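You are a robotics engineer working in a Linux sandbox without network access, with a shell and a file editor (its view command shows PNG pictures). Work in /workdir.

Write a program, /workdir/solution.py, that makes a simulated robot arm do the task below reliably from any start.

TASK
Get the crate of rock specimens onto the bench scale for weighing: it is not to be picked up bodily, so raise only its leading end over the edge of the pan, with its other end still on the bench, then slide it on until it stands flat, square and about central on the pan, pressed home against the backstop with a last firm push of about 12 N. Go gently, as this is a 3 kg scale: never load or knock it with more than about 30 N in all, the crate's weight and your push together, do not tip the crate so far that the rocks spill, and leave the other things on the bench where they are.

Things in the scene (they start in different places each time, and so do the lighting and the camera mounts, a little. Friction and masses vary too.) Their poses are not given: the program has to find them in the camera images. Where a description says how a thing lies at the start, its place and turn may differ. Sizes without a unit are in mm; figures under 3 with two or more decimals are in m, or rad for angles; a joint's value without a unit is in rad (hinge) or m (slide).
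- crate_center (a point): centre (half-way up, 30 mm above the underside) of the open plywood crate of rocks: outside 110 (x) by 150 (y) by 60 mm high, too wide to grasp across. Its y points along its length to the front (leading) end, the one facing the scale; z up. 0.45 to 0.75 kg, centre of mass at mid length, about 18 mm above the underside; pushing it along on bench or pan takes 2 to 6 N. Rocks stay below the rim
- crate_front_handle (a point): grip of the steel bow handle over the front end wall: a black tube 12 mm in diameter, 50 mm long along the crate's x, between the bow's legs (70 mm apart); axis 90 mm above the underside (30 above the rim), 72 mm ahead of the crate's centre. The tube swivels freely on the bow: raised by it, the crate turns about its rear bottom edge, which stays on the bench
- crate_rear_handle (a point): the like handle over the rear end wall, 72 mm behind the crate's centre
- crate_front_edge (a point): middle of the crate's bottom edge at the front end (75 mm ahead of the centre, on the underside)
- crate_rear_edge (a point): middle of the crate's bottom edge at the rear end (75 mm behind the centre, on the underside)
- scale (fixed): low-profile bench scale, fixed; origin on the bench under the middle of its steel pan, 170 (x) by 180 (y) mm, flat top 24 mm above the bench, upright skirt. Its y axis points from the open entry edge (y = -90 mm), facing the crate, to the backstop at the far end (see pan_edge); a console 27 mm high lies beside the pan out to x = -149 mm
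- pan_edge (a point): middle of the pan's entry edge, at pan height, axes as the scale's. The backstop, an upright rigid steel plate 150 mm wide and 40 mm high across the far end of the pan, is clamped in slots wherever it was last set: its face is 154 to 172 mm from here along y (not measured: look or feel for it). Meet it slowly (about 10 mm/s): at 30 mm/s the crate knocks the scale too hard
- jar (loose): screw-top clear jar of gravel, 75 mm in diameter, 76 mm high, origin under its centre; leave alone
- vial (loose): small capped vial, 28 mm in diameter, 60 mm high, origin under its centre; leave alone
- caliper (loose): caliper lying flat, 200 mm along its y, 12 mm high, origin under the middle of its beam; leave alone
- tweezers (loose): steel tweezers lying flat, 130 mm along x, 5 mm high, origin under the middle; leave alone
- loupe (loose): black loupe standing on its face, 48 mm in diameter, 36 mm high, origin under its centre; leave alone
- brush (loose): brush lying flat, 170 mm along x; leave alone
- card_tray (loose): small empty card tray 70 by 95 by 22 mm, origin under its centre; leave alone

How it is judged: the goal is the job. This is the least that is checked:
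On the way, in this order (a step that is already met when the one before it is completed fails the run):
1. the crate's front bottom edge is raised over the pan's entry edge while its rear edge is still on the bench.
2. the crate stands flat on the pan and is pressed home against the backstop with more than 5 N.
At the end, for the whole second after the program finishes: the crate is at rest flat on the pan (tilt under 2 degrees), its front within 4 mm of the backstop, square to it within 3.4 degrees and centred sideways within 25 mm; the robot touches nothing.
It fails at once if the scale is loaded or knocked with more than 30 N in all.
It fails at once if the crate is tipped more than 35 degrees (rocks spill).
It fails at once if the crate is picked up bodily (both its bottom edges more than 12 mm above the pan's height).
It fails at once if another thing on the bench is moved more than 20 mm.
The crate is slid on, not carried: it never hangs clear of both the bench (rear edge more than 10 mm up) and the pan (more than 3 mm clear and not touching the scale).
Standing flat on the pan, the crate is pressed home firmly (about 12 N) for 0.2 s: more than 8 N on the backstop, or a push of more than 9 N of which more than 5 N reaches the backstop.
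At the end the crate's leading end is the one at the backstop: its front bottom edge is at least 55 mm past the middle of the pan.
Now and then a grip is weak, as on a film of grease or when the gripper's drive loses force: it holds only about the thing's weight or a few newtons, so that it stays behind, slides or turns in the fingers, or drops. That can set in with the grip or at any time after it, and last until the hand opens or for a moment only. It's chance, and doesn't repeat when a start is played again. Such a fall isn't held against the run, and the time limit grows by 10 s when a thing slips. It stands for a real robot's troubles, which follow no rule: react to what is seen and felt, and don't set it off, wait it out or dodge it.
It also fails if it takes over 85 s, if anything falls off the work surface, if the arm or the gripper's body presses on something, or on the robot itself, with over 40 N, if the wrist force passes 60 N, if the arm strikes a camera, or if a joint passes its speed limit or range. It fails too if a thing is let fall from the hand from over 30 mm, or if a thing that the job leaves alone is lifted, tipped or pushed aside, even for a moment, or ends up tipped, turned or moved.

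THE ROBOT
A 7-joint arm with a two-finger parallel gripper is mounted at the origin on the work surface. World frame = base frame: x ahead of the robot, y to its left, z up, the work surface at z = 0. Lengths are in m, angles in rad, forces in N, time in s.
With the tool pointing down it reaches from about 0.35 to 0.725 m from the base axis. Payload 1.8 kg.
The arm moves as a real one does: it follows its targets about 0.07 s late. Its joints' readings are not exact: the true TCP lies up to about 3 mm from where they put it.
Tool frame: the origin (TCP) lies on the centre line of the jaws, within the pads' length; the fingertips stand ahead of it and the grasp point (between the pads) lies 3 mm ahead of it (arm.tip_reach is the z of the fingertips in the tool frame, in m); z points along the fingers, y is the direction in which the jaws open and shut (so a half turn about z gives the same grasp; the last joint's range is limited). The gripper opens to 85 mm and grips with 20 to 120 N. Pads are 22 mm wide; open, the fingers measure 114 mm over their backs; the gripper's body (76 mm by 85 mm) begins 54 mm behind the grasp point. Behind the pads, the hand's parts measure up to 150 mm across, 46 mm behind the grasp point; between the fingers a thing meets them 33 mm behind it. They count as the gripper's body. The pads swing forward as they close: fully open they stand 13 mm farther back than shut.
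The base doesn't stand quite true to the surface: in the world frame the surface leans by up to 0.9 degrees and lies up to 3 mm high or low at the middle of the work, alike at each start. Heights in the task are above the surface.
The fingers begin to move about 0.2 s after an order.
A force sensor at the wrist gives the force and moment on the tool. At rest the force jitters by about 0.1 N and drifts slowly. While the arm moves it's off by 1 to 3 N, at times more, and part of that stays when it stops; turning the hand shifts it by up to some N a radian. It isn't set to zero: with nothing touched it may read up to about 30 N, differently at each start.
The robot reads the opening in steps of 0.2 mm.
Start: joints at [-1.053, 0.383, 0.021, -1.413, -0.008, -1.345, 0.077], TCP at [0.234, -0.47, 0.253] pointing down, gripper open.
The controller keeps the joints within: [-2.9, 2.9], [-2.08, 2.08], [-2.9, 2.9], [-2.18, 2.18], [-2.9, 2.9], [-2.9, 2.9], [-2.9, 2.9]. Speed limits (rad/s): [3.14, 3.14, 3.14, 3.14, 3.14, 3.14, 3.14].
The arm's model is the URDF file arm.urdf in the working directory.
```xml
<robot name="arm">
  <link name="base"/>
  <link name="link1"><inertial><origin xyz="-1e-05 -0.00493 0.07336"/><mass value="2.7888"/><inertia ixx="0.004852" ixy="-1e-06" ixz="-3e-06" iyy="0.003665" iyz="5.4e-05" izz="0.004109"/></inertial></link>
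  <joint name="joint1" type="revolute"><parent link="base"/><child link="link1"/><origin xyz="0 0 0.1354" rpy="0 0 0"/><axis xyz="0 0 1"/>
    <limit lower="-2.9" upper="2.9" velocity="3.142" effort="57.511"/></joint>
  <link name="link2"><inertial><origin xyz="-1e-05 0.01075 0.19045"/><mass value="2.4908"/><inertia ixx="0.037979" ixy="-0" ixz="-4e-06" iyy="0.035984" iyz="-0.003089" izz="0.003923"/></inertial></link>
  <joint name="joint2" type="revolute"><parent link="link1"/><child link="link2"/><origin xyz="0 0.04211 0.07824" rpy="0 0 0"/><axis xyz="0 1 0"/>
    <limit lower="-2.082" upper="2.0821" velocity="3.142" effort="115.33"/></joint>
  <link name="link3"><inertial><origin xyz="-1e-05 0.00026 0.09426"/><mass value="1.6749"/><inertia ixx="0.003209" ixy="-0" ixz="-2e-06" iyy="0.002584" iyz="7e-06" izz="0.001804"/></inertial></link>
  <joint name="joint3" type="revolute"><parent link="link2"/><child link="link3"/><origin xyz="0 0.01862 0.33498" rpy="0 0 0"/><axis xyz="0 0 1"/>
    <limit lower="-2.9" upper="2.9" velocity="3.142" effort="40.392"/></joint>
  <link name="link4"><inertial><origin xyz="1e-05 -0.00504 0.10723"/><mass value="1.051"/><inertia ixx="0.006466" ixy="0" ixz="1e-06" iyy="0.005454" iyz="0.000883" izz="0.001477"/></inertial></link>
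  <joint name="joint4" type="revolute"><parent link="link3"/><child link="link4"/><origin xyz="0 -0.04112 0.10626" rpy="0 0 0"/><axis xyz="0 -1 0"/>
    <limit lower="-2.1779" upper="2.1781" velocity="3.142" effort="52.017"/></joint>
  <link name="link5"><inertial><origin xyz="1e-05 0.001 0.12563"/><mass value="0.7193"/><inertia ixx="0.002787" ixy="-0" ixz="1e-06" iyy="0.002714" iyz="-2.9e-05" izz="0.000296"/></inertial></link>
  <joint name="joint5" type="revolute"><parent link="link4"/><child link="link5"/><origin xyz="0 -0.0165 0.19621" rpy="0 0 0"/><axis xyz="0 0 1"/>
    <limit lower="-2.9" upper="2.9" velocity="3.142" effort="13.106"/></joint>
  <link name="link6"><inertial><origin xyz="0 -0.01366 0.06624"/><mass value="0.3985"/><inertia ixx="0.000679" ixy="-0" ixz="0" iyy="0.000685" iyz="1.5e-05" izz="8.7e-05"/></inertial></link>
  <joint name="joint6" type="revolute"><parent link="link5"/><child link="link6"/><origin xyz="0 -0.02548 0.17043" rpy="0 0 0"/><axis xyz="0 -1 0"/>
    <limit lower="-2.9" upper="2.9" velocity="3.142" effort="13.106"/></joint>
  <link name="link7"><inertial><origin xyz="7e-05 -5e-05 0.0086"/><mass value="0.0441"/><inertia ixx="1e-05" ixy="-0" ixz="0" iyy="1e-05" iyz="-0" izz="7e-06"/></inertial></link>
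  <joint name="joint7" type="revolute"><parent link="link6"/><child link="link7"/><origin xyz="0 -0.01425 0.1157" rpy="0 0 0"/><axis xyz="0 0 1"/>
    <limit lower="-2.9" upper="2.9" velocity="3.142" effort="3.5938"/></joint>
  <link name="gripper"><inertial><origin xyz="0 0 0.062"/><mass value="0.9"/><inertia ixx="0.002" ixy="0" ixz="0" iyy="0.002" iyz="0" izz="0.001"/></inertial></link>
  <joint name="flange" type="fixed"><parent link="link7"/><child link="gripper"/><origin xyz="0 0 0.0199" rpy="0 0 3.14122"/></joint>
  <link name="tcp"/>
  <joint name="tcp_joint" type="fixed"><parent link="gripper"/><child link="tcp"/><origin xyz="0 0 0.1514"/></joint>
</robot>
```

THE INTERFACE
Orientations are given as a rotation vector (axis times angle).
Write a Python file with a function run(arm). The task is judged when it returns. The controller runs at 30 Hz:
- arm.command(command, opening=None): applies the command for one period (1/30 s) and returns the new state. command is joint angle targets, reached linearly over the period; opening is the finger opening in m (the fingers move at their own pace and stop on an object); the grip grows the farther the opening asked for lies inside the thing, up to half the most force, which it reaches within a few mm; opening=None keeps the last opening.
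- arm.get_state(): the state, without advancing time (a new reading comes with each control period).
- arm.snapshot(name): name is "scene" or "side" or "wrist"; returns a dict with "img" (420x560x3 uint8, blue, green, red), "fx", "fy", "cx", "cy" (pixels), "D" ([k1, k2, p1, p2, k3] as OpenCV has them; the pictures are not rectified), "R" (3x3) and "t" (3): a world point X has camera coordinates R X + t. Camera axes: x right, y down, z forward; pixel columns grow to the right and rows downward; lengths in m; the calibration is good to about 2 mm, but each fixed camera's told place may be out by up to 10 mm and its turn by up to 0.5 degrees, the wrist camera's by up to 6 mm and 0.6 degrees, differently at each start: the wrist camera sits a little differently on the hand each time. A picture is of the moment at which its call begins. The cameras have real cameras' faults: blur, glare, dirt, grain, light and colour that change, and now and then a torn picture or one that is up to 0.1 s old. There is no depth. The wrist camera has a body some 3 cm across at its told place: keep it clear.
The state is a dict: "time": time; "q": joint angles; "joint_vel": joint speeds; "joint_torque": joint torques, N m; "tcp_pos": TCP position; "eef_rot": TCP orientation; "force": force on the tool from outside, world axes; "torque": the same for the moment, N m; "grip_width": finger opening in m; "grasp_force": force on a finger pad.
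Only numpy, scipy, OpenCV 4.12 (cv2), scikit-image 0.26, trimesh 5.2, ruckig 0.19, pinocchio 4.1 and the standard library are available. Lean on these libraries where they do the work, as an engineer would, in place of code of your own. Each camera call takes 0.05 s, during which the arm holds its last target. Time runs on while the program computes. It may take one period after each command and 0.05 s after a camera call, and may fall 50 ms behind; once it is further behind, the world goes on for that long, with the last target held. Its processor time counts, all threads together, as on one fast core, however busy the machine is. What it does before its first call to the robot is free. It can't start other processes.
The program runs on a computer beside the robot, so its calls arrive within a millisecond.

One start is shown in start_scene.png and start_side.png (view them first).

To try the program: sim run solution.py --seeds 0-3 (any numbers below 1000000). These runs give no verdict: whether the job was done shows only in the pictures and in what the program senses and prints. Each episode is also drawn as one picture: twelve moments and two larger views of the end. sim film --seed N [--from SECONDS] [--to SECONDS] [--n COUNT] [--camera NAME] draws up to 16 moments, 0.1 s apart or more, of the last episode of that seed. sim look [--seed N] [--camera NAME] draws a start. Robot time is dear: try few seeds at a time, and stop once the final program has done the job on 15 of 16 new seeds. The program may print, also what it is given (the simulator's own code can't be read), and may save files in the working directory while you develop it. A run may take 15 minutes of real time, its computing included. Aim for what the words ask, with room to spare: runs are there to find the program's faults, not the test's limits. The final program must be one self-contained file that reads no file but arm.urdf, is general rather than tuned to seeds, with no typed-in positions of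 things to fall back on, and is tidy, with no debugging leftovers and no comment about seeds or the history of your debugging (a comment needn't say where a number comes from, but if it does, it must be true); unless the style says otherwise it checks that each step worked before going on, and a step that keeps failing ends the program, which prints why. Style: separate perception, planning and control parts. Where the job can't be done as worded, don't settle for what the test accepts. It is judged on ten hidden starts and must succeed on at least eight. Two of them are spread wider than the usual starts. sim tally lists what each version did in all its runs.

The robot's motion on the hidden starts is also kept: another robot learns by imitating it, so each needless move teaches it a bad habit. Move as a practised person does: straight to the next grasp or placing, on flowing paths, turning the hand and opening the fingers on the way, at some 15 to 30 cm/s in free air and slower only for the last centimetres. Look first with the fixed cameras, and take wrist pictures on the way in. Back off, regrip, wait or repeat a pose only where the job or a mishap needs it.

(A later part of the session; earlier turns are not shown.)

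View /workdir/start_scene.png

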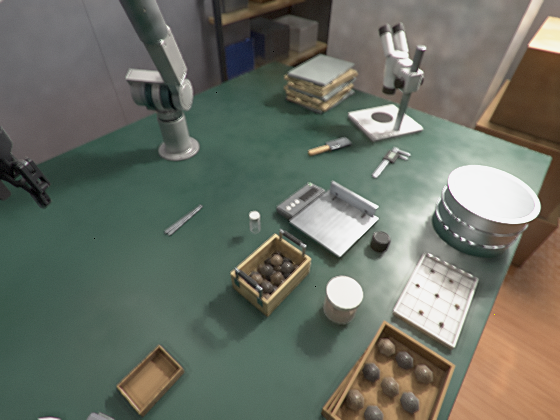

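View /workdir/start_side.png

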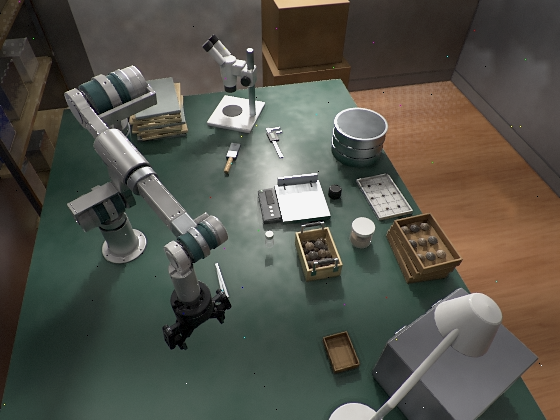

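```bash
cd /workdir; cat > tr.py <<'E'
import sys,pickle
exec(open('solution.py').read())
np.set_printoptions(precision=1,suppress=True,linewidth=220,floatmode='fixed',sign=' ')
m=pin.buildModelFromUrdf('arm.urdf'); d=m.createData(); f=m.getFrameId('tcp')
def fk(q): pin.framesForwardKinematics(m,d,q); return d.oMf[f].translation.copy()
log,ev,sh=pickle.load(open(f'data/run_{sys.argv[1]}.pkl','rb'))
a,b,k=float(sys.argv[2]),float(sys.argv[3]),int(sys.argv[4])
for i in range(1,len(log),k):
    c,o,s=log[i]
    if a<s['time']<b: print('%.2f'%s['time'],'y %.1f'%(s['tcp_pos'][1]*1e3),'vc %5.1f v %5.1f'%((fk(c)-fk(log[i-1][0]))[1]*3e4,(s['tcp_pos']-log[i-1][2]['tcp_pos'])[1]*3e4),'e',(fk(c)-s['tcp_pos'])*1e3,'eq',(c-s['q'])*1e3,'tau',s['joint_torque'][[0,2,4]],'F',s['force'],'%.1f %.1f'%(s['grip_width']*1e3,s['grasp_force']))
E
python3 tr.py 76f5 11.7 15 1; python3 tr.py 76f5 15 18.2 4;  python3 tr.py 76f5 3.6 10.2 3
```

```text
11.72 y 4.4 vc  47.0 v 105.0 e [-0.9 11.0 -9.3] eq [  5.9  13.9   2.5 -12.0  28.0  14.7  -7.6] tau [ 1.3  0.1  0.6] F [ 3.8  1.8 -1.0] 44.1 0.0
11.76 y 6.9 vc  50.3 v  77.4 e [-1.1 10.0 -8.0] eq [  5.6  11.9   2.2 -11.0  25.4  12.6  -5.7] tau [ 1.3  0.2  0.6] F [ 4.0  0.7 -0.7] 44.1 0.0
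11.79 y 8.6 vc  52.5 v  49.6 e [-0.7 10.1 -6.3] eq [ 5.2  9.7  2.4 -9.8 26.2 10.4 -3.7] tau [ 1.2  0.3  0.9] F [ 1.7  0.1 -0.9] 44.1 0.0
11.82 y 10.8 vc  50.6 v  66.0 e [-0.6  9.6 -4.5] eq [ 5.6  7.0  2.3 -8.2 23.0  8.1 -1.8] tau [ 1.4  0.6  0.8] F [ 3.1 -0.0 -1.9] 44.1 0.0
11.86 y 13.3 vc  42.1 v  75.2 e [-0.7  8.5 -3.0] eq [ 6.2  4.6  2.0 -6.5 17.4  5.6 -0.3] tau [ 1.4  0.2  0.8] F [ 3.7  0.7 -1.7] 44.1 0.0
11.89 y 15.1 vc  27.1 v  53.8 e [-0.6  7.6 -1.7] eq [ 5.4  2.9  1.9 -5.0 15.1  3.0  0.6] tau [ 1.9  0.4  0.9] F [ 4.5  0.2 -0.2] 44.1 0.0
11.93 y 16.7 vc  13.0 v  47.2 e [-0.3  6.5 -0.8] eq [ 3.6  2.0  1.8 -3.5 14.7  1.3  1.0] tau [ 1.2  0.5  1.0] F [ 3.4 -0.2 -0.1] 44.1 0.0
11.96 y 18.8 vc   3.9 v  65.0 e [-0.4  4.5 -0.7] eq [ 2.2  1.7  1.4 -2.5 10.0  0.2  1.1] tau [ 1.2  0.3  0.8] F [ 3.4  1.0 -1.2] 44.1 0.0
11.99 y 20.6 vc   0.3 v  53.5 e [-0.7  2.7 -0.8] eq [ 0.8  1.7  1.0 -2.0  6.5 -0.5  1.1] tau [ 1.3  0.2  0.7] F [ 3.6  1.1 -0.5] 44.1 0.0
12.03 y 21.5 vc   0.0 v  26.4 e [-0.6  1.8 -0.7] eq [-0.7  1.6  0.8 -1.8  6.8 -0.8  1.1] tau [ 1.2  0.2  0.8] F [ 3.4 -0.1 -0.1] 44.1 0.0
12.06 y 22.1 vc   0.0 v  19.4 e [-0.3  1.2 -0.5] eq [-2.0  1.5  0.8 -1.4  7.3 -0.8  1.1] tau [ 1.1  0.5  1.0] F [ 2.8 -0.2 -0.2] 44.1 0.0
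12.09 y 23.0 vc   0.0 v  26.2 e [-0.3  0.3 -0.5] eq [-2.7  1.3  0.7 -1.2  5.6 -0.8  0.8] tau [ 1.2  0.4  0.7] F [ 3.3  0.0 -0.1] 44.1 0.0
12.12 y 23.7 vc   0.0 v  20.6 e [-0.4 -0.4 -0.5] eq [-3.0  1.2  0.5 -1.0  3.8 -0.8  0.7] tau [ 0.9  0.3  0.7] F [ 3.4  0.4  0.5] 44.1 0.0
12.16 y 23.9 vc  25.0 v   5.2 e [-0.4  0.3 -0.4] eq [-1.8  0.7  0.4 -1.5  4.1  0.1  1.4] tau [ 1.3  0.3  0.8] F [ 3.3  0.0 -0.0] 44.1 0.0
12.19 y 23.8 vc  25.0 v  -1.9 e [-0.2  1.2 -0.3] eq [-0.3  0.3  0.4 -1.7  4.7  0.8  1.8] tau [ 1.3  0.4  0.8] F [ 3.0 -0.2  0.3] 44.1 0.0
12.22 y 23.8 vc  25.0 v  -1.3 e [-0.1  2.0 -0.1] eq [ 1.4  0.0  0.4 -1.7  4.4  1.1  2.0] tau [ 1.4  0.4  0.8] F [ 2.9 -0.1  0.3] 44.1 0.0
12.26 y 23.7 vc  25.0 v  -0.9 e [-0.2  2.9 -0.0] eq [ 3.5 -0.3  0.4 -1.7  3.3  1.2  2.0] tau [ 1.3  0.5  0.9] F [ 3.2  0.3  0.5] 44.1 0.0
12.29 y 23.4 vc  25.0 v  -9.6 e [-0.2  4.0  0.2] eq [ 5.1 -0.6  0.8 -1.7  3.3  1.2  2.0] tau [ 3.1  0.5  0.9] F [ 3.1  0.1  0.9] 44.1 0.0
12.32 y 23.0 vc  25.0 v -11.7 e [ 0.3  5.3  0.7] eq [ 5.2 -0.9  1.4 -1.6  7.2  1.2  2.0] tau [ 2.1  0.6  1.2] F [ 3.1 -1.0  0.2] 44.1 0.0
12.36 y 24.2 vc  25.0 v  34.5 e [ 0.3  5.0  0.8] eq [ 5.4 -1.3  1.6 -1.4  5.2  1.4  1.9] tau [ 2.4  0.7  1.0] F [ 3.2 -0.6 -0.5] 44.1 0.0
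12.39 y 26.1 vc  25.0 v  57.0 e [ 0.1  3.9  0.7] eq [ 5.4 -1.6  0.6 -1.4  2.7  1.3  1.9] tau [ 2.6  0.8  0.9] F [ 3.2  0.6  0.5] 44.1 0.0
12.43 y 28.1 vc  25.0 v  60.6 e [-0.0  2.7  0.7] eq [ 4.6 -1.9  0.0 -1.4  0.9  1.5  1.9] tau [ 1.3  0.4  0.8] F [ 3.5  0.2 -0.4] 44.1 0.0
12.46 y 29.8 vc  25.0 v  50.2 e [-0.0  1.9  0.8] eq [ 3.8 -2.2 -0.3 -1.3 -0.1  1.5  1.8] tau [ 1.2  0.3  0.7] F [ 3.3  0.3 -0.3] 44.1 0.0
12.49 y 30.8 vc  25.0 v  30.8 e [ 0.2  1.7  1.0] eq [ 3.1 -2.5 -0.4 -1.3  1.1  1.5  1.8] tau [ 1.2  0.4  0.8] F [ 3.7 -0.1  0.0] 44.1 0.0
12.53 y 31.7 vc  25.0 v  26.6 e [ 0.3  1.6  1.3] eq [ 2.7 -2.8 -0.3 -1.2  1.9  1.6  1.8] tau [ 1.3  0.4  0.9] F [ 2.9 -0.6  0.4] 44.1 0.0
12.56 y 32.7 vc  25.0 v  30.0 e [ 0.3  1.5  1.5] eq [ 2.7 -3.2 -0.4 -1.2  1.2  1.6  1.8] tau [ 1.4  0.4  0.9] F [ 3.8  0.2  0.1] 44.1 0.0
12.59 y 33.5 vc  25.0 v  25.0 e [ 0.3  1.5  1.6] eq [ 2.8 -3.4 -0.4 -1.2  0.8  1.6  1.8] tau [ 1.4  0.3  0.7] F [ 3.0  0.5 -0.4] 44.1 0.0
12.62 y 34.1 vc  25.0 v  17.4 e [ 0.4  1.7  1.8] eq [ 3.1 -3.7 -0.3 -1.2  1.2  1.5  1.8] tau [ 1.4  0.3  0.8] F [ 3.2 -0.3 -0.1] 44.1 0.0
12.66 y 34.6 vc  25.0 v  14.6 e [ 0.5  2.1  2.0] eq [ 3.4 -4.1 -0.2 -1.1  1.9  1.5  1.7] tau [ 2.0  0.3  0.9] F [ 3.1 -0.2  0.3] 44.1 0.0
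12.69 y 35.2 vc  24.6 v  19.5 e [ 0.6  2.2  2.2] eq [ 3.3 -4.3 -0.2 -1.0  2.8  1.5  1.7] tau [ 1.8  0.3  1.0] F [ 3.1 -0.0  0.0] 44.1 0.0
12.72 y 36.3 vc  21.5 v  33.4 e [ 0.6  1.8  2.1] eq [ 3.1 -4.1 -0.3 -0.9  1.7  1.4  1.6] tau [ 1.9  0.2  0.8] F [ 3.5  0.9  0.1] 44.1 0.0
12.76 y 37.6 vc  18.8 v  36.4 e [ 0.4  1.2  1.8] eq [ 2.6 -3.7 -0.3 -0.8  0.3  1.3  1.5] tau [ 1.4  0.3  0.8] F [ 3.3 -0.2 -0.3] 44.1 0.0
12.79 y 38.5 vc  16.5 v  29.3 e [ 0.3  0.8  1.5] eq [ 2.1 -3.2 -0.4 -0.8 -0.2  1.2  1.3] tau [ 1.3  0.2  0.8] F [ 3.3  0.3  0.4] 44.1 0.0
12.82 y 39.2 vc  14.4 v  18.7 e [ 0.3  0.7  1.3] eq [ 1.7 -2.8 -0.4 -0.7  0.1  1.0  1.1] tau [ 1.2  0.2  0.8] F [ 2.9 -0.0 -0.0] 44.1 0.0
12.86 y 39.6 vc  12.6 v  12.8 e [ 0.3  0.7  1.1] eq [ 1.4 -2.4 -0.3 -0.6  0.5  0.9  1.0] tau [ 1.4  0.1  0.9] F [ 2.8  0.1 -0.1] 44.1 0.0
12.89 y 40.0 vc  11.0 v  11.7 e [ 0.2  0.6  1.0] eq [ 1.3 -2.0 -0.3 -0.5  0.6  0.8  0.9] tau [ 1.6  0.2  0.9] F [ 3.5 -0.1 -0.1] 44.1 0.0
12.93 y 40.3 vc  10.0 v   8.9 e [ 0.2  0.7  0.8] eq [ 1.2 -1.7 -0.3 -0.5  1.0  0.6  0.3] tau [ 1.6  0.1  1.1] F [ 3.5  0.3 -0.4] 44.1 0.2
12.96 y 40.3 vc  10.0 v  -0.4 e [ 0.2  1.0  0.8] eq [ 1.1 -1.4 -0.2 -0.5  2.3  0.4  0.3] tau [ 1.7  0.1  1.0] F [ 3.5 -0.4 -0.1] 44.1 0.2
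12.99 y 40.3 vc  10.0 v   0.2 e [ 0.2  1.3  0.8] eq [ 1.3 -1.2 -0.1 -0.5  3.0  0.2  0.3] tau [ 2.0  0.0  1.0] F [ 3.4 -0.6 -0.4] 44.1 0.2
13.03 y 40.3 vc  10.0 v   1.8 e [ 0.2  1.6  0.8] eq [ 1.5 -1.1 -0.1 -0.5  3.7  0.1  0.2] tau [ 2.1 -0.0  1.1] F [ 3.6 -0.8 -0.4] 44.1 0.4
13.06 y 40.3 vc  10.0 v   0.9 e [ 0.2  1.9  0.8] eq [ 1.6 -1.0  0.0 -0.5  4.4 -0.0  0.2] tau [ 2.2  0.0  1.1] F [ 3.4 -1.1 -0.5] 44.1 0.5
13.09 y 40.4 vc  10.0 v   0.4 e [ 0.2  2.2  0.8] eq [ 1.7 -0.9  0.6 -0.5  4.3 -0.0  0.3] tau [ 2.1  0.0  1.1] F [ 3.3 -1.0 -0.7] 44.1 0.5
13.12 y 40.4 vc  10.0 v   0.3 e [ 0.2  2.6  0.7] eq [ 1.7 -0.8  1.5 -0.4  3.6  0.1  0.3] tau [ 2.3  0.2  1.2] F [ 3.2 -1.1 -0.7] 44.1 0.4
13.16 y 40.4 vc  10.0 v   0.5 e [ 0.3  2.9  0.7] eq [ 1.7 -0.8  2.4 -0.4  3.0  0.2  0.4] tau [ 2.3  0.3  1.1] F [ 3.3 -0.8 -1.0] 44.1 0.4
13.19 y 40.4 vc  10.0 v   0.7 e [ 0.3  3.2  0.6] eq [ 1.7 -0.7  3.1 -0.3  2.9  0.3  0.4] tau [ 2.1  0.5  1.2] F [ 3.3 -1.0 -1.0] 44.1 0.5
13.22 y 40.4 vc  10.0 v   0.6 e [ 0.3  3.5  0.6] eq [ 1.7 -0.6  3.7 -0.3  2.8  0.3  0.4] tau [ 2.2  0.8  1.2] F [ 3.2 -1.0 -0.8] 44.1 0.5
13.26 y 40.5 vc  10.0 v   0.6 e [ 0.3  3.8  0.6] eq [ 1.6 -0.6  4.5 -0.3  2.5  0.3  0.5] tau [ 2.1  1.0  1.1] F [ 3.1 -1.2 -1.2] 44.1 0.5
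13.29 y 40.5 vc  10.0 v   0.6 e [ 0.3  4.1  0.6] eq [ 1.6 -0.5  5.4 -0.3  2.2  0.4  0.5] tau [ 2.1  0.9  1.1] F [ 3.2 -1.3 -0.9] 44.1 0.5
13.32 y 40.5 vc  10.0 v   0.6 e [ 0.3  4.4  0.6] eq [ 1.5 -0.5  6.1 -0.3  1.9  0.5  0.5] tau [ 2.2  1.1  1.2] F [ 3.2 -1.0 -0.6] 44.1 0.5
13.36 y 40.5 vc  10.0 v   0.4 e [ 0.3  4.8  0.5] eq [ 1.5 -0.4  6.9 -0.3  1.8  0.5  0.6] tau [ 2.2  1.1  1.2] F [ 3.3 -1.0 -0.7] 44.1 0.5
13.39 y 40.5 vc  10.0 v   0.7 e [ 0.3  5.1  0.6] eq [ 1.6 -0.3  6.9 -0.3  2.6  0.4  0.5] tau [ 2.7  1.2  1.2] F [ 3.3 -1.5 -0.8] 44.1 0.6
13.43 y 40.6 vc  10.0 v   3.5 e [ 0.3  5.3  0.6] eq [ 1.8 -0.2  6.5 -0.5  4.0  0.2  0.5] tau [ 2.8  1.5  1.4] F [ 3.2 -2.1 -0.2] 44.1 0.9
13.46 y 41.1 vc  10.0 v  13.2 e [ 0.3  5.2  0.5] eq [ 1.9 -0.2  6.0 -0.6  4.4  0.2  0.5] tau [ 2.9  1.6  1.4] F [ 3.9 -1.9 -0.6] 44.1 0.8
13.49 y 41.9 vc  10.0 v  24.5 e [ 0.3  4.7  0.5] eq [ 1.9 -0.2  5.2 -0.4  4.1  0.3  0.7] tau [ 2.8  1.5  1.4] F [ 4.2 -1.3 -1.2] 44.1 0.8
13.53 y 43.0 vc  10.0 v  32.3 e [ 0.4  4.0  0.5] eq [ 1.7 -0.3  4.4 -0.3  3.3  0.5  0.8] tau [ 2.6  1.4  1.4] F [ 3.3 -2.0 -2.3] 44.1 0.7
13.56 y 44.2 vc  10.0 v  35.2 e [ 0.4  3.1  0.5] eq [ 1.5 -0.4  3.4 -0.2  2.4  0.6  0.9] tau [ 2.3  1.2  1.4] F [ 2.7 -1.7 -2.5] 44.1 0.6
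13.59 y 45.3 vc  10.0 v  33.3 e [ 0.3  2.3  0.4] eq [ 1.3 -0.4  2.6 -0.1  1.5  0.7  1.0] tau [ 2.2  1.2  1.3] F [ 3.1 -1.5 -2.7] 44.1 0.6
13.62 y 46.2 vc  10.0 v  27.7 e [ 0.3  1.7  0.3] eq [ 1.1 -0.4  1.9 -0.1  0.9  0.8  1.0] tau [ 2.1  1.0  1.4] F [ 3.2 -1.8 -1.7] 44.1 0.6
13.66 y 46.9 vc  10.0 v  20.5 e [ 0.2  1.4  0.3] eq [ 0.9 -0.4  1.5 -0.1  0.9  0.8  0.9] tau [ 2.2  1.1  1.3] F [ 3.2 -1.2 -1.0] 44.1 0.6
13.69 y 47.3 vc  10.0 v  14.0 e [ 0.2  1.3  0.2] eq [ 0.8 -0.3  1.2 -0.2  1.1  0.7  0.9] tau [ 2.2  1.1  1.3] F [ 2.9 -1.3 -1.1] 44.1 0.6
13.72 y 47.7 vc  10.0 v   9.7 e [ 0.2  1.3  0.2] eq [ 0.9 -0.3  1.0 -0.2  1.5  0.6  0.8] tau [ 2.3  1.2  1.2] F [ 3.0 -1.4 -1.3] 44.1 0.7
13.76 y 47.9 vc  10.0 v   8.1 e [ 0.2  1.3  0.2] eq [ 0.9 -0.3  0.9 -0.3  1.7  0.6  0.8] tau [ 2.4  1.3  1.4] F [ 2.9 -1.8 -0.7] 44.1 0.7
13.79 y 48.2 vc  10.0 v   8.4 e [ 0.2  1.4  0.2] eq [ 1.0 -0.3  0.9 -0.3  1.9  0.6  0.8] tau [ 2.5  1.2  1.4] F [ 3.0 -1.8 -0.6] 44.1 0.7
13.82 y 48.5 vc  10.0 v  10.1 e [ 0.2  1.4  0.2] eq [ 1.0 -0.3  0.8 -0.3  1.9  0.6  0.8] tau [ 2.5  1.3  1.4] F [ 3.3 -2.0 -1.0] 44.1 0.7
13.86 y 49.0 vc  10.0 v  12.2 e [ 0.2  1.3  0.2] eq [ 1.1 -0.3  0.7 -0.3  1.7  0.6  0.8] tau [ 2.5  1.3  1.5] F [ 2.9 -1.9 -1.3] 44.1 0.7
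13.89 y 49.4 vc  10.0 v  13.9 e [ 0.2  1.2  0.2] eq [ 1.1 -0.3  0.6 -0.2  1.4  0.6  0.9] tau [ 2.5  1.3  1.5] F [ 2.9 -1.9 -1.3] 44.1 0.7
13.93 y 49.9 vc  10.0 v  14.7 e [ 0.1  1.0  0.2] eq [ 1.1 -0.3  0.5 -0.3  1.1  0.7  1.3] tau [ 2.4  1.4  1.3] F [ 3.1 -1.3 -1.5] 44.1 0.7
13.96 y 50.4 vc  10.0 v  14.4 e [ 0.1  0.9  0.1] eq [ 1.0 -0.3  0.3 -0.3  0.8  0.7  1.6] tau [ 2.4  1.1  1.2] F [ 2.8 -1.2 -0.9] 44.1 0.6
13.99 y 50.8 vc  10.0 v  13.0 e [ 0.1  0.8  0.1] eq [ 1.0 -0.3  0.2 -0.3  0.6  0.7  1.8] tau [ 2.4  1.2  1.4] F [ 2.7 -1.3 -1.0] 44.1 0.6
14.03 y 51.2 vc  10.0 v  11.7 e [ 0.1  0.7  0.1] eq [ 1.0 -0.2  0.2 -0.3  0.6  0.6  2.0] tau [ 2.4  1.2  1.4] F [ 2.6 -1.0 -1.0] 44.1 0.6
14.06 y 51.5 vc  10.0 v  10.2 e [ 0.1  0.7  0.1] eq [ 1.0 -0.2  0.1 -0.3  0.6  0.6  2.0] tau [ 2.3  1.2  1.4] F [ 2.3 -1.2 -0.9] 44.1 0.7
14.09 y 51.9 vc  10.0 v   9.3 e [ 0.0  0.7  0.1] eq [ 1.0 -0.2  0.1 -0.3  0.7  0.6  1.9] tau [ 2.3  1.3  1.4] F [ 2.6 -1.2 -1.2] 44.1 0.7
14.12 y 52.2 vc  10.0 v   9.2 e [ 0.0  0.8  0.1] eq [ 1.0 -0.2  0.1 -0.3  0.8  0.6  1.9] tau [ 2.4  1.3  1.4] F [ 2.5 -1.1 -1.2] 44.1 0.7
14.16 y 52.5 vc  10.0 v   9.6 e [ 0.0  0.8  0.1] eq [ 1.0 -0.2  0.1 -0.3  0.8  0.6  2.0] tau [ 2.4  1.3  1.4] F [ 2.7 -1.2 -1.0] 44.1 0.7
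14.19 y 52.8 vc  10.0 v  10.0 e [ 0.0  0.8  0.1] eq [ 1.1 -0.2  0.1 -0.3  0.7  0.6  2.0] tau [ 2.4  1.3  1.4] F [ 3.1 -1.3 -1.5] 44.1 0.7
14.22 y 53.2 vc  10.0 v  10.7 e [ 0.0  0.8  0.1] eq [ 1.1 -0.2  0.1 -0.3  0.6  0.6  2.0] tau [ 2.4  1.4  1.4] F [ 3.2 -1.7 -1.2] 44.1 0.7
14.26 y 53.5 vc  10.0 v  11.0 e [ 0.0  0.7  0.0] eq [ 1.1 -0.2  0.1 -0.3  0.5  0.6  2.2] tau [ 2.3  1.3  1.3] F [ 2.9 -1.2 -1.3] 44.1 0.7
14.29 y 53.7 vc  10.0 v   6.1 e [ 0.1  0.9  0.1] eq [ 1.0 -0.2  0.1 -0.4  1.1  0.6  2.1] tau [ 2.4  1.3  1.4] F [ 3.2 -1.6 -1.0] 44.1 0.9
14.32 y 53.8 vc  10.0 v   0.5 e [ 0.0  1.2  0.0] eq [ 1.2 -0.1  0.3 -0.5  1.8  0.6  1.9] tau [ 2.8  1.3  1.5] F [ 3.1 -1.8 -0.9] 44.1 0.9
14.36 y 53.8 vc  10.0 v   0.8 e [ 0.0  1.5  0.1] eq [ 1.4 -0.0  0.3 -0.5  2.4  0.6  1.8] tau [ 3.0  1.3  1.5] F [ 3.1 -2.2 -0.5] 44.1 1.1
14.39 y 53.8 vc  10.0 v   0.6 e [ 0.0  1.8  0.1] eq [ 1.6  0.1  0.4 -0.6  3.2  0.5  1.6] tau [ 3.1  1.4  1.6] F [ 3.0 -2.5 -0.3] 44.1 1.2
14.43 y 53.8 vc  10.0 v   0.7 e [ 0.0  2.1  0.1] eq [ 1.8  0.2  0.5 -0.7  3.9  0.5  1.5] tau [ 3.3  1.4  1.7] F [ 3.2 -2.7 -0.1] 44.1 1.4
14.46 y 53.9 vc  10.0 v   0.7 e [ 0.0  2.4  0.1] eq [ 2.0  0.2  0.5 -0.7  4.5  0.5  1.4] tau [ 3.5  1.5  1.6] F [ 3.1 -3.0  0.1] 44.1 1.5
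14.49 y 53.9 vc  10.0 v   0.8 e [ 0.0  2.7  0.1] eq [ 2.2  0.3  0.6 -0.8  5.1  0.4  1.3] tau [ 3.6  1.5  1.7] F [ 3.2 -3.4  0.4] 44.1 1.7
14.53 y 53.9 vc  10.0 v   0.8 e [ 0.0  3.0  0.1] eq [ 2.4  0.4  0.7 -0.8  5.7  0.4  1.2] tau [ 4.0  1.6  1.9] F [ 3.1 -3.6  0.5] 44.1 1.9
14.56 y 53.9 vc  10.0 v   0.9 e [ 0.0  3.3  0.1] eq [ 2.6  0.4  0.8 -0.9  6.3  0.4  1.1] tau [ 4.1  1.5  1.9] F [ 2.9 -4.3  0.7] 44.1 2.1
14.59 y 54.0 vc  10.0 v   1.0 e [ 0.0  3.6  0.1] eq [ 2.8  0.5  0.9 -0.9  6.9  0.4  0.9] tau [ 4.4  1.7  1.9] F [ 2.8 -4.7  1.3] 44.1 2.3
14.62 y 54.0 vc   9.5 v   1.1 e [ 0.0  3.9  0.1] eq [ 3.0  0.6  1.0 -1.0  7.5  0.4  0.6] tau [ 4.8  1.8  2.0] F [ 2.8 -5.1  1.6] 44.1 2.5
14.66 y 54.0 vc   9.0 v   1.0 e [ 0.0  4.2  0.1] eq [ 3.1  0.7  1.1 -1.0  8.0  0.4  0.4] tau [ 4.9  1.7  2.2] F [ 2.6 -5.6  1.9] 44.1 2.8
14.69 y 54.1 vc   8.5 v   0.7 e [ 0.0  4.4  0.1] eq [ 3.2  0.7  1.2 -1.0  8.6  0.4  0.3] tau [ 5.4  1.7  2.2] F [ 2.5 -5.9  2.1] 44.1 2.9
14.72 y 54.1 vc   8.0 v   0.3 e [ 0.0  4.7  0.1] eq [ 3.4  0.8  1.3 -1.1  9.2  0.3  0.1] tau [ 5.3  1.9  2.3] F [ 2.4 -6.1  2.5] 44.1 3.1
14.76 y 54.1 vc   7.7 v   1.1 e [ 0.1  4.9  0.1] eq [ 3.5  0.9  1.3 -1.1  9.8  0.4 -0.5] tau [ 5.4  1.8  2.3] F [ 2.4 -6.0  2.6] 44.1 3.2
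14.79 y 54.1 vc   7.6 v   0.4 e [ 0.1  5.2  0.1] eq [ 3.6  1.0  1.4 -1.1 10.4  0.3 -0.7] tau [ 5.5  1.8  2.4] F [ 2.3 -6.4  2.7] 44.1 3.2
14.82 y 54.1 vc   7.5 v   0.4 e [ 0.1  5.4  0.1] eq [ 3.8  1.1  1.4 -1.2 10.9  0.3 -0.8] tau [ 5.7  1.8  2.3] F [ 2.3 -6.6  3.0] 44.1 3.3
14.86 y 54.1 vc   7.2 v   0.4 e [ 0.1  5.6  0.1] eq [ 3.9  1.2  1.4 -1.2 11.5  0.3 -1.0] tau [ 5.7  1.9  2.4] F [ 2.4 -7.1  3.1] 44.1 3.4
14.89 y 54.2 vc   6.7 v   0.2 e [ 0.0  5.8  0.1] eq [ 4.0  1.2  1.5 -1.3 12.0  0.3 -1.1] tau [ 6.0  1.8  2.4] F [ 2.3 -6.9  3.2] 44.1 3.5
14.93 y 54.2 vc   6.5 v   0.4 e [ 0.0  6.0  0.1] eq [ 4.2  1.3  1.5 -1.3 12.5  0.2 -1.3] tau [ 6.0  1.8  2.5] F [ 2.2 -7.2  3.3] 44.1 3.6
14.96 y 54.2 vc   6.4 v   0.3 e [ 0.0  6.2  0.1] eq [ 4.3  1.4  1.5 -1.3 13.0  0.2 -1.4] tau [ 6.1  1.8  2.4] F [ 2.4 -7.1  3.4] 44.1 3.6
14.99 y 54.2 vc   6.3 v   0.3 e [ 0.0  6.4  0.1] eq [ 4.4  1.4  1.6 -1.4 13.4  0.2 -1.5] tau [ 6.2  1.9  2.4] F [ 2.3 -7.4  3.4] 44.1 3.7
15.03 y 54.2 vc   6.2 v   0.9 e [ 0.1  6.6  0.1] eq [ 4.6  1.5  1.6 -1.4 13.8  0.2 -1.9] tau [ 6.3  1.9  2.5] F [ 2.0 -7.7  3.5] 44.1 3.8
15.16 y 54.2 vc   5.4 v   0.2 e [ 0.1  7.3  0.0] eq [ 4.9  1.7  2.1 -1.5 15.0  0.2 -2.1] tau [ 6.5  2.1  2.5] F [ 2.2 -8.0  4.2] 44.1 3.9
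15.29 y 54.3 vc   5.1 v   0.3 e [ 0.0  8.0  0.0] eq [ 5.2  1.9  2.5 -1.6 16.2  0.2 -2.2] tau [ 6.6  2.4  2.8] F [ 2.1 -8.4  4.5] 44.1 4.1
15.43 y 54.3 vc   4.8 v   0.2 e [ 0.0  8.6  0.0] eq [ 5.5  2.0  2.9 -1.7 17.3  0.1 -2.2] tau [ 7.0  2.5  2.7] F [ 2.2 -8.6  4.7] 44.1 4.3
15.56 y 54.3 vc   4.3 v   0.2 e [ 0.0  9.2  0.0] eq [ 5.8  2.2  3.2 -1.7 18.3  0.2 -2.5] tau [ 7.1  2.5  2.7] F [ 2.2 -9.0  5.0] 44.1 4.5
15.69 y 54.3 vc   3.9 v   0.1 e [ 0.0  9.7  0.0] eq [ 6.1  2.3  3.5 -1.8 19.2  0.1 -2.6] tau [ 7.4  2.7  2.9] F [ 2.1 -9.3  5.3] 44.1 4.6
15.82 y 54.4 vc   3.6 v   0.1 e [ 0.0 10.2 -0.0] eq [ 6.3  2.5  3.8 -1.9 20.0  0.1 -2.6] tau [ 7.4  2.9  2.9] F [ 2.1 -9.7  5.5] 44.1 4.7
15.96 y 54.4 vc   3.2 v   0.1 e [ 0.0 10.6 -0.0] eq [ 6.5  2.6  4.0 -2.0 20.8  0.1 -2.6] tau [ 7.6  2.9  2.9] F [ 2.0 -9.9  5.7] 44.1 4.9
16.09 y 54.4 vc   2.8 v   0.2 e [ 0.0 11.0 -0.0] eq [ 6.7  2.7  4.2 -2.0 21.5  0.1 -2.7] tau [ 7.7  3.1  3.0] F [  1.9 -10.1   5.8] 44.1 5.0
16.23 y 54.4 vc   2.7 v   0.1 e [ 0.0 11.4 -0.0] eq [ 6.9  2.8  4.4 -2.1 22.1  0.1 -2.7] tau [ 7.9  3.1  3.0] F [  2.0 -10.3   6.2] 44.1 5.1
16.36 y 54.4 vc   2.5 v   0.2 e [-0.0 11.7 -0.0] eq [ 7.0  2.9  4.6 -2.1 22.7  0.1 -2.7] tau [ 7.9  3.2  2.9] F [  1.9 -10.6   6.4] 44.1 5.2
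16.49 y 54.4 vc   2.2 v   0.1 e [-0.0 12.0 -0.0] eq [ 7.1  2.9  4.8 -2.2 23.2  0.0 -2.8] tau [ 8.1  3.3  3.0] F [  1.9 -10.6   6.5] 44.1 5.3
16.62 y 54.4 vc   2.1 v   0.1 e [-0.0 12.2 -0.0] eq [ 7.3  3.0  5.0 -2.2 23.7  0.0 -2.8] tau [ 8.2  3.2  3.1] F [  1.9 -10.8   6.7] 44.1 5.3
16.76 y 54.5 vc   1.8 v   0.1 e [-0.0 12.5 -0.0] eq [ 7.4  3.1  5.1 -2.3 24.2  0.0 -2.8] tau [ 8.3  3.4  3.2] F [  2.0 -10.9   6.8] 44.1 5.4
16.89 y 54.5 vc   1.7 v   0.1 e [-0.0 12.7 -0.0] eq [ 7.5  3.1  5.2 -2.3 24.6  0.0 -2.8] tau [ 8.4  3.4  3.1] F [  1.6 -10.9   6.8] 44.1 5.5
17.02 y 54.5 vc   1.6 v   0.1 e [-0.0 12.9 -0.1] eq [ 7.6  3.2  5.4 -2.3 25.0  0.0 -2.8] tau [ 8.4  3.5  3.3] F [  1.9 -11.2   7.0] 44.1 5.5
17.16 y 54.5 vc   1.5 v   0.1 e [-0.0 13.1 -0.1] eq [ 7.7  3.2  5.5 -2.4 25.3  0.0 -2.9] tau [ 8.4  3.6  3.3] F [  1.8 -11.2   7.1] 44.1 5.6
17.29 y 54.5 vc   1.3 v   0.1 e [-0.0 13.3 -0.1] eq [ 7.8  3.3  5.6 -2.4 25.7  0.0 -2.9] tau [ 8.5  3.6  3.2] F [  1.8 -11.4   7.2] 44.1 5.6
17.43 y 54.5 vc   1.3 v  -0.0 e [-0.0 13.5 -0.1] eq [ 7.9  3.3  5.7 -2.4 26.0 -0.0 -2.9] tau [ 8.6  3.6  3.2] F [  1.7 -11.5   7.4] 44.1 5.7
17.56 y 54.5 vc   1.2 v   0.0 e [-0.0 13.6 -0.1] eq [ 8.0  3.4  5.8 -2.4 26.2 -0.0 -2.9] tau [ 8.6  3.5  3.2] F [  1.6 -11.5   7.4] 44.1 5.7
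17.69 y 54.5 vc  -0.9 v   0.0 e [-0.0 13.7 -0.1] eq [ 7.9  3.4  5.9 -2.4 26.5 -0.1 -3.0] tau [ 8.6  3.8  3.2] F [  1.7 -11.6   7.6] 44.1 5.8
17.82 y 54.5 vc -53.7 v  -0.0 e [  0.0  10.0   0.2] eq [ 1.6  4.1  5.8 -0.4 24.6 -4.1 -6.9] tau [ 4.3  3.7  2.9] F [  1.6 -11.3   7.1] 44.1 5.7
17.96 y 54.1 vc -113.4 v  -4.9 e [ 0.9 -2.3  4.4] eq [-10.9  -0.5   3.7   9.9   2.9 -18.4  -6.6] tau [ 0.6  2.8  1.1] F [ 5.1 -4.5 -4.7] 44.1 2.4
18.09 y 53.0 vc -93.1 v -14.1 e [  1.8 -15.1   7.5] eq [-13.7  -8.1  -7.1  14.7 -19.6 -18.8  -0.6] tau [-0.2  0.9  0.1] F [ 1.6  0.0  0.5] 44.1 0.0
3.61 y -6.7 vc  -0.0 v  -4.6 e [ 0.8  0.6 -2.4] eq [ 1.4  2.7  0.1 -3.2 -1.3  8.9 -0.0] tau [ 0.2 -1.5 -1.0] F [ 2.6  0.4 -0.4] 44.1 0.0
3.71 y -7.2 vc  -0.0 v   3.9 e [ 0.4  1.2 -0.3] eq [ 1.6  0.1  0.2 -0.6  0.7  2.4 -0.1] tau [ 0.7 -1.5 -0.7] F [ 3.0  0.1 -0.1] 44.1 0.0
3.81 y -7.1 vc   0.0 v  -6.7 e [ 0.0  1.0 -0.2] eq [ 1.5  0.1  0.1 -0.4  0.3  0.9 -0.1] tau [ 1.1 -1.6 -0.7] F [ 3.2  0.5  0.1] 44.1 0.0
3.91 y -7.0 vc   0.0 v   8.3 e [-0.1  1.0 -0.2] eq [ 1.5  0.1  0.1 -0.4  0.2  0.5 -0.1] tau [ 1.7 -1.5 -0.7] F [ 2.9  0.6  0.2] 44.1 0.0
4.01 y -7.0 vc   0.0 v  -2.4 e [-0.1  1.0 -0.2] eq [ 1.3  0.1  0.2 -0.4  0.7  0.3 -0.1] tau [ 1.6 -1.4 -0.7] F [ 3.0 -0.1  0.2] 30.8 0.0
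4.11 y -6.6 vc   0.0 v   4.4 e [-0.1  0.6 -0.2] eq [ 0.9  0.1  0.1 -0.4  0.1  0.2 -0.1] tau [ 1.4 -1.5 -0.7] F [ 2.9  0.2  0.2] 15.7 0.0
4.21 y -6.4 vc   0.0 v   0.3 e [-0.2  0.3 -0.3] eq [ 0.1  0.3  0.2 -0.4  0.8  0.0  1.7] tau [ 1.1 -1.4 -0.8] F [ 3.3  0.3  1.5] 9.7 58.5
4.36 y -6.4 vc  -8.9 v   0.1 e [-0.3 -0.1  0.4] eq [-0.6 -0.7  0.1  0.2  0.8 -1.5  0.8] tau [ 0.9 -1.3 -0.8] F [ 3.0  0.2  2.2] 9.7 58.6
4.46 y -6.4 vc -28.2 v  -0.1 e [-0.6 -2.4  4.7] eq [ -4.7  -6.4   0.1   4.0   0.8 -11.0  -3.3] tau [-1.3 -1.3 -0.5] F [ 2.8  0.4  2.2] 9.7 58.5
4.56 y -6.9 vc -21.2 v -17.8 e [ 2.7 -4.4  9.6] eq [ -7.0 -10.9  -0.1  11.4  -1.9 -14.1   1.1] tau [-1.4 -1.4 -0.6] F [ 2.8  0.9 -4.8] 9.7 58.5
4.66 y -10.6 vc  -3.7 v -35.5 e [ 3.8 -1.7  8.8] eq [ -3.5  -8.3   0.1  13.6   0.5 -12.3 -10.6] tau [-1.2 -1.3 -0.3] F [ 3.0  0.1 -3.6] 9.7 58.4
4.76 y -14.7 vc  17.1 v -24.1 e [ 4.7  3.4  6.4] eq [  2.1  -4.5   1.2  13.2   6.1  -6.5 -20.3] tau [ 0.1 -1.0 -0.1] F [ 1.1 -1.6 -4.6] 9.7 58.4
4.86 y -11.9 vc  35.7 v  38.3 e [ 3.6  3.7  4.7] eq [  6.0  -1.8   0.5  11.7  -0.1  -7.2 -17.7] tau [ 1.9 -0.7 -0.1] F [ 2.9  0.6 -5.4] 9.7 58.4
4.96 y -8.8 vc  50.1 v  29.2 e [ 2.7  5.1  3.0] eq [  8.0  -0.1   0.7   9.3   0.5  -5.9 -13.5] tau [ 2.3 -0.6 -0.3] F [ 2.2 -0.5 -4.5] 9.7 58.4
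5.06 y -3.8 vc  59.2 v  63.1 e [ 1.9  5.7  1.5] eq [ 8.8  1.5  0.7  7.4  1.1 -4.6 -8.5] tau [ 2.4 -0.4  0.1] F [ 3.4 -1.2 -4.0] 9.7 58.4
5.16 y 3.5 vc  65.5 v  72.5 e [ 1.2  4.7 -0.1] eq [ 8.3  3.2  0.5  5.2 -1.3 -3.1 -3.7] tau [ 1.8 -0.1 -0.1] F [ 3.5 -1.0 -4.1] 9.7 58.4
5.26 y 10.2 vc  66.3 v  66.6 e [ 0.4  4.8 -1.5] eq [ 7.9  4.4  0.6  2.9 -0.2 -1.6  1.5] tau [ 2.0 -0.1 -0.2] F [ 3.9 -1.6 -4.1] 9.7 58.4
5.36 y 17.5 vc  41.5 v  72.4 e [-0.1  2.5 -1.9] eq [ 4.9  3.9  0.4  0.6 -2.0 -0.4  5.2] tau [ 1.2 -0.0 -0.4] F [ 3.9  0.2 -3.4] 9.7 58.4
5.51 y 23.5 vc  57.6 v  24.4 e [ 0.1  1.3 -1.0] eq [ 2.6  2.1  0.4  0.5 -1.6  0.1  7.2] tau [ 1.3  0.2 -0.9] F [ 2.9 -0.4 -4.8] 9.7 58.4
5.61 y 24.5 vc  89.0 v   9.7 e [-0.1  8.4 -0.8] eq [ 10.6   1.6   1.3   1.2   6.6   0.3  11.4] tau [ 2.9  0.3 -0.5] F [ 3.1 -2.5 -4.6] 9.7 58.4
5.71 y 33.6 vc  90.0 v 115.0 e [ 0.0  8.3 -0.5] eq [ 12.0   1.5   1.5   1.5   2.7   0.3  16.1] tau [ 3.0  0.9  0.1] F [ 1.4 -0.1 -2.5] 9.7 58.4
5.81 y 47.0 vc  90.0 v 121.6 e [ 0.2  4.0 -0.2] eq [10.0  1.4 -1.0  1.3 -4.7 -0.3 16.0] tau [ 1.3 -0.3 -0.4] F [ 2.4  0.6 -4.2] 9.7 58.5
5.91 y 55.8 vc  90.0 v  87.6 e [-0.0  4.1 -0.1] eq [ 8.6  1.2 -1.0  1.5 -1.2 -0.6 13.0] tau [ 1.4 -0.2 -0.7] F [ 1.4  0.0 -4.3] 9.7 58.5
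6.01 y 63.3 vc  90.0 v  69.6 e [-0.2  5.7 -0.0] eq [ 9.8  1.1 -0.8  1.9  1.7 -0.6 12.0] tau [ 2.0 -0.5 -0.6] F [ 2.0 -1.4 -5.4] 9.7 58.5
6.11 y 72.7 vc  87.1 v 102.0 e [-0.1  5.1  0.0] eq [ 9.8  1.2 -0.9  2.1 -0.3 -0.9 12.3] tau [ 1.8 -0.7 -0.7] F [ 3.5 -1.0 -3.5] 9.7 58.5
6.21 y 82.0 vc  48.9 v  82.9 e [ 0.1  2.3  0.1] eq [ 5.9  1.0 -1.1  1.5 -2.2 -0.7  8.3] tau [ 1.2 -1.1 -0.9] F [ 2.4 -0.7 -3.5] 9.7 58.5
6.31 y 88.1 vc  30.0 v  51.4 e [ 0.3 -0.5  0.1] eq [ 0.8  0.5 -1.1  0.8 -1.8 -0.4  4.7] tau [ 1.3 -1.2 -1.0] F [ 2.3  0.4 -4.5] 9.7 58.5
6.41 y 91.2 vc  30.0 v  22.4 e [ 0.4 -0.7  0.1] eq [ 0.1  0.5 -1.0  0.9 -1.0 -0.3  3.9] tau [ 1.4 -1.5 -1.0] F [ 3.5  0.4 -4.7] 9.7 58.5
6.51 y 92.1 vc  30.0 v   3.1 e [-0.0  1.5  0.1] eq [ 3.6  0.5 -1.0  0.9 -0.3 -0.4  3.9] tau [ 1.5 -1.7 -0.9] F [ 2.7 -0.4 -4.0] 9.7 58.5
6.61 y 92.6 vc  30.0 v  18.8 e [-0.5  3.9 -0.1] eq [ 5.4  0.5 -0.4  1.1  4.1 -0.4  1.0] tau [ 2.3 -1.5 -0.6] F [ 3.5 -1.1 -3.8] 9.7 58.4
6.71 y 96.9 vc  29.9 v  44.4 e [-0.2  2.7  0.2] eq [ 4.9  0.4 -0.5  1.2  0.5 -0.6  3.8] tau [ 1.6 -1.6 -0.2] F [ 2.4  0.5 -3.9] 9.7 58.7
6.81 y 98.1 vc  30.0 v   8.8 e [-0.7  4.4 -0.4] eq [ 4.7  0.7  0.2  1.0  6.5 -0.3 -1.5] tau [ 2.5 -1.2  0.3] F [ 2.9 -1.7 -3.4] 9.7 58.6
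6.91 y 100.1 vc  30.0 v  26.3 e [-0.9  5.5 -0.6] eq [ 4.8  0.9  2.4  0.9  6.0 -0.3  1.8] tau [ 2.9 -1.0  0.3] F [ 3.3 -2.3 -3.1] 9.7 58.6
7.01 y 103.4 vc  30.3 v  38.5 e [-0.7  5.1 -0.5] eq [ 4.4  0.9  3.1  0.9  3.9 -0.4  6.1] tau [ 2.9 -0.3  0.3] F [ 3.8 -2.3 -3.3] 9.7 58.6
7.11 y 107.7 vc  53.6 v  44.3 e [-0.6  5.2 -0.4] eq [ 5.6  1.2  2.7  1.5  2.2 -0.7  6.8] tau [ 2.8  0.4  0.3] F [ 3.8 -1.7 -3.2] 9.7 58.6
7.21 y 112.8 vc  59.9 v  58.3 e [-0.5  6.0 -0.4] eq [ 6.8  1.6  3.1  2.1  1.6 -0.7  7.5] tau [ 3.1  1.0  0.3] F [ 3.2 -1.8 -3.3] 9.7 58.6
7.31 y 120.1 vc  59.9 v  78.6 e [-0.3  4.8 -0.4] eq [ 6.5  1.7  1.6  2.2  0.3 -0.6  7.0] tau [ 2.8  0.9  0.3] F [ 2.7 -2.7 -3.4] 9.7 58.6
7.41 y 128.8 vc  59.7 v  86.2 e [ 0.2  2.0 -0.2] eq [ 5.6  1.8 -1.1  2.1 -3.0 -0.7  6.9] tau [ 2.0  0.4  0.1] F [ 3.0 -1.0 -3.6] 9.7 58.6
7.51 y 134.5 vc  59.6 v  48.3 e [ 0.2  2.3 -0.3] eq [ 5.4  2.0 -1.2  2.2 -1.7 -0.3  5.9] tau [ 2.4  0.2 -0.4] F [ 3.8 -1.6 -3.5] 9.7 58.6
7.61 y 140.2 vc  59.5 v  63.0 e [ 0.2  2.6 -0.3] eq [ 5.8  2.1 -1.2  2.4 -1.5 -0.3  6.5] tau [ 2.5 -0.0 -0.5] F [ 2.5 -1.5 -2.8] 9.7 58.6
7.71 y 146.5 vc  59.4 v  59.5 e [ 0.3  2.2 -0.3] eq [ 5.7  2.2 -1.3  2.4 -2.3 -0.2  6.3] tau [ 2.2 -0.2 -0.6] F [ 2.8 -1.6 -3.1] 9.7 58.6
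7.81 y 152.0 vc  59.3 v  55.6 e [ 0.2  2.6 -0.4] eq [ 5.8  2.3 -1.2  2.6 -1.2 -0.1  6.2] tau [ 2.4 -0.7 -0.5] F [ 2.4 -3.0 -2.7] 9.7 58.6
7.91 y 158.0 vc  59.2 v  61.0 e [ 0.2  2.6 -0.4] eq [ 5.8  2.4 -1.3  2.7 -1.4 -0.2  6.2] tau [ 2.2 -1.0 -0.7] F [ 2.2 -1.3 -2.7] 9.7 58.6
8.01 y 163.9 vc  59.2 v  58.5 e [ 0.2  2.5 -0.4] eq [ 5.8  2.5 -1.3  2.8 -1.4 -0.2  6.0] tau [ 2.1 -1.3 -0.6] F [ 2.8 -1.3 -3.1] 9.7 58.6
8.11 y 169.7 vc  59.3 v  58.5 e [ 0.2  2.7 -0.4] eq [ 5.8  2.5 -1.3  3.0 -1.1 -0.3  6.0] tau [ 2.2 -1.6 -0.7] F [ 3.2 -1.5 -2.5] 9.7 58.6
8.21 y 175.7 vc  59.4 v  59.8 e [ 0.2  2.6 -0.3] eq [ 5.8  2.5 -1.4  3.2 -1.2 -0.5  5.9] tau [ 2.2 -1.8 -0.7] F [ 1.9 -1.6 -4.1] 9.7 58.6
8.31 y 181.6 vc  59.5 v  57.1 e [ 0.3  2.7 -0.3] eq [ 5.7  2.6 -1.1  3.4 -1.4 -0.7  5.9] tau [ 2.0 -1.8 -0.7] F [ 2.6 -0.8 -3.0] 9.7 58.6
8.41 y 187.1 vc  59.7 v  55.2 e [ 0.1  3.2 -0.2] eq [ 5.7  2.5 -0.6  3.7 -0.8 -1.0  5.8] tau [ 2.1 -1.7 -0.7] F [ 2.8 -1.9 -3.4] 9.7 58.6
8.51 y 192.9 vc  59.0 v  59.7 e [ 0.1  3.3 -0.1] eq [ 5.7  2.4 -0.3  4.0 -0.8 -1.4  5.8] tau [ 2.0 -1.8 -0.7] F [ 3.6 -1.1 -3.4] 9.7 58.6
8.61 y 198.9 vc  26.6 v  58.5 e [ 0.3  1.4  0.1] eq [ 3.2  1.4 -0.5  2.7 -1.8 -1.2  3.7] tau [ 1.5 -1.8 -0.7] F [ 3.3 -0.5 -3.8] 9.7 58.5
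8.71 y 202.5 vc   0.2 v  20.0 e [ 0.7 -1.7  0.2] eq [-1.4  0.1 -0.6  0.3 -2.5 -0.3  0.4] tau [ 1.2 -2.1 -0.9] F [ 3.1 -0.2 -4.0] 9.7 58.6
8.81 y 202.9 vc   4.8 v   1.9 e [ 0.7 -1.6 -0.5] eq [-1.4  0.7 -0.5 -0.5 -2.4  1.3  0.6] tau [ 1.3 -2.2 -0.9] F [ 2.8 -0.2 -3.2] 9.7 58.6
8.91 y 203.1 vc   4.8 v   2.8 e [ 0.5 -1.4 -0.8] eq [-0.4  1.0 -0.6 -1.0 -3.5  1.7  0.4] tau [ 1.2 -2.3 -1.0] F [ 2.9  0.4 -3.1] 9.7 58.6
9.01 y 203.6 vc   4.8 v   4.7 e [ 0.5 -1.3 -0.9] eq [-1.0  0.9 -0.6 -1.4 -2.1  2.3 -0.9] tau [ 1.3 -2.4 -1.0] F [ 2.9  0.2 -3.3] 9.7 58.6
9.11 y 204.1 vc   4.8 v   4.6 e [ 0.2 -1.3 -1.0] eq [-1.3  0.7 -0.6 -1.8 -0.6  1.9 -4.3] tau [ 1.2 -2.6 -1.0] F [ 3.0  0.3 -3.4] 9.7 58.6
9.21 y 204.5 vc   4.8 v   3.6 e [-0.2 -1.2 -1.1] eq [-0.7  0.7 -0.6 -2.2 -1.2  1.5 -5.9] tau [ 1.2 -2.8 -1.1] F [ 2.6  0.4 -2.8] 9.7 58.6
9.31 y 204.8 vc   4.8 v   3.4 e [-0.5 -1.1 -1.2] eq [-0.7  0.7 -0.3 -2.6 -1.1  1.3 -7.1] tau [ 1.2 -2.5 -1.1] F [ 2.3  0.0 -2.6] 9.7 58.6
9.41 y 205.3 vc   4.8 v   4.7 e [-0.5 -1.1 -1.3] eq [-0.8  0.7 -0.0 -2.9 -1.3  1.6 -5.0] tau [ 1.3 -2.4 -1.1] F [ 1.9  0.2 -3.0] 9.7 58.6
9.51 y 205.7 vc   4.8 v   4.0 e [-0.7 -1.0 -1.4] eq [-0.5  0.7  0.0 -3.3 -1.6  1.5 -3.5] tau [ 1.2 -2.6 -1.1] F [ 2.4  0.1 -2.8] 9.7 58.6
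9.61 y 205.8 vc   4.8 v   0.2 e [-0.8 -0.7 -2.0] eq [-0.6  1.5  0.1 -3.3 -0.1  2.1 -2.4] tau [ 1.2 -2.4 -1.0] F [ 1.1 -0.0  0.9] 9.7 59.1
9.71 y 205.8 vc   0.0 v  -0.2 e [-0.8 -0.4 -2.5] eq [-0.9  2.3  0.6 -3.1  0.8  2.5 -1.7] tau [ 1.2 -2.0 -1.0] F [ 0.1 -0.2  4.9] 9.7 59.5
9.96 y 205.3 vc   0.0 v  -5.8 e [-2.9  0.1 -1.1] eq [-0.5  0.6  0.6 -1.6  5.0 -6.1  0.7] tau [ 0.6 -2.0 -0.5] F [ 3.3 -0.4 -0.4] 20.6 0.0
10.06 y 203.7 vc  -0.0 v -27.6 e [-2.8  1.8 -0.5] eq [ 1.8 -0.1  0.6 -0.9  5.2 -5.1  0.7] tau [ 0.5 -1.8 -0.0] F [ 3.1  0.5  0.0] 35.5 0.0
10.16 y 202.2 vc  -0.0 v -18.5 e [-2.3  3.2  1.7] eq [ 4.5 -2.2  0.8  1.6  3.2 -6.7  0.6] tau [ 1.0 -1.7 -0.1] F [ 3.1  0.0 -0.7] 43.9 0.0
```

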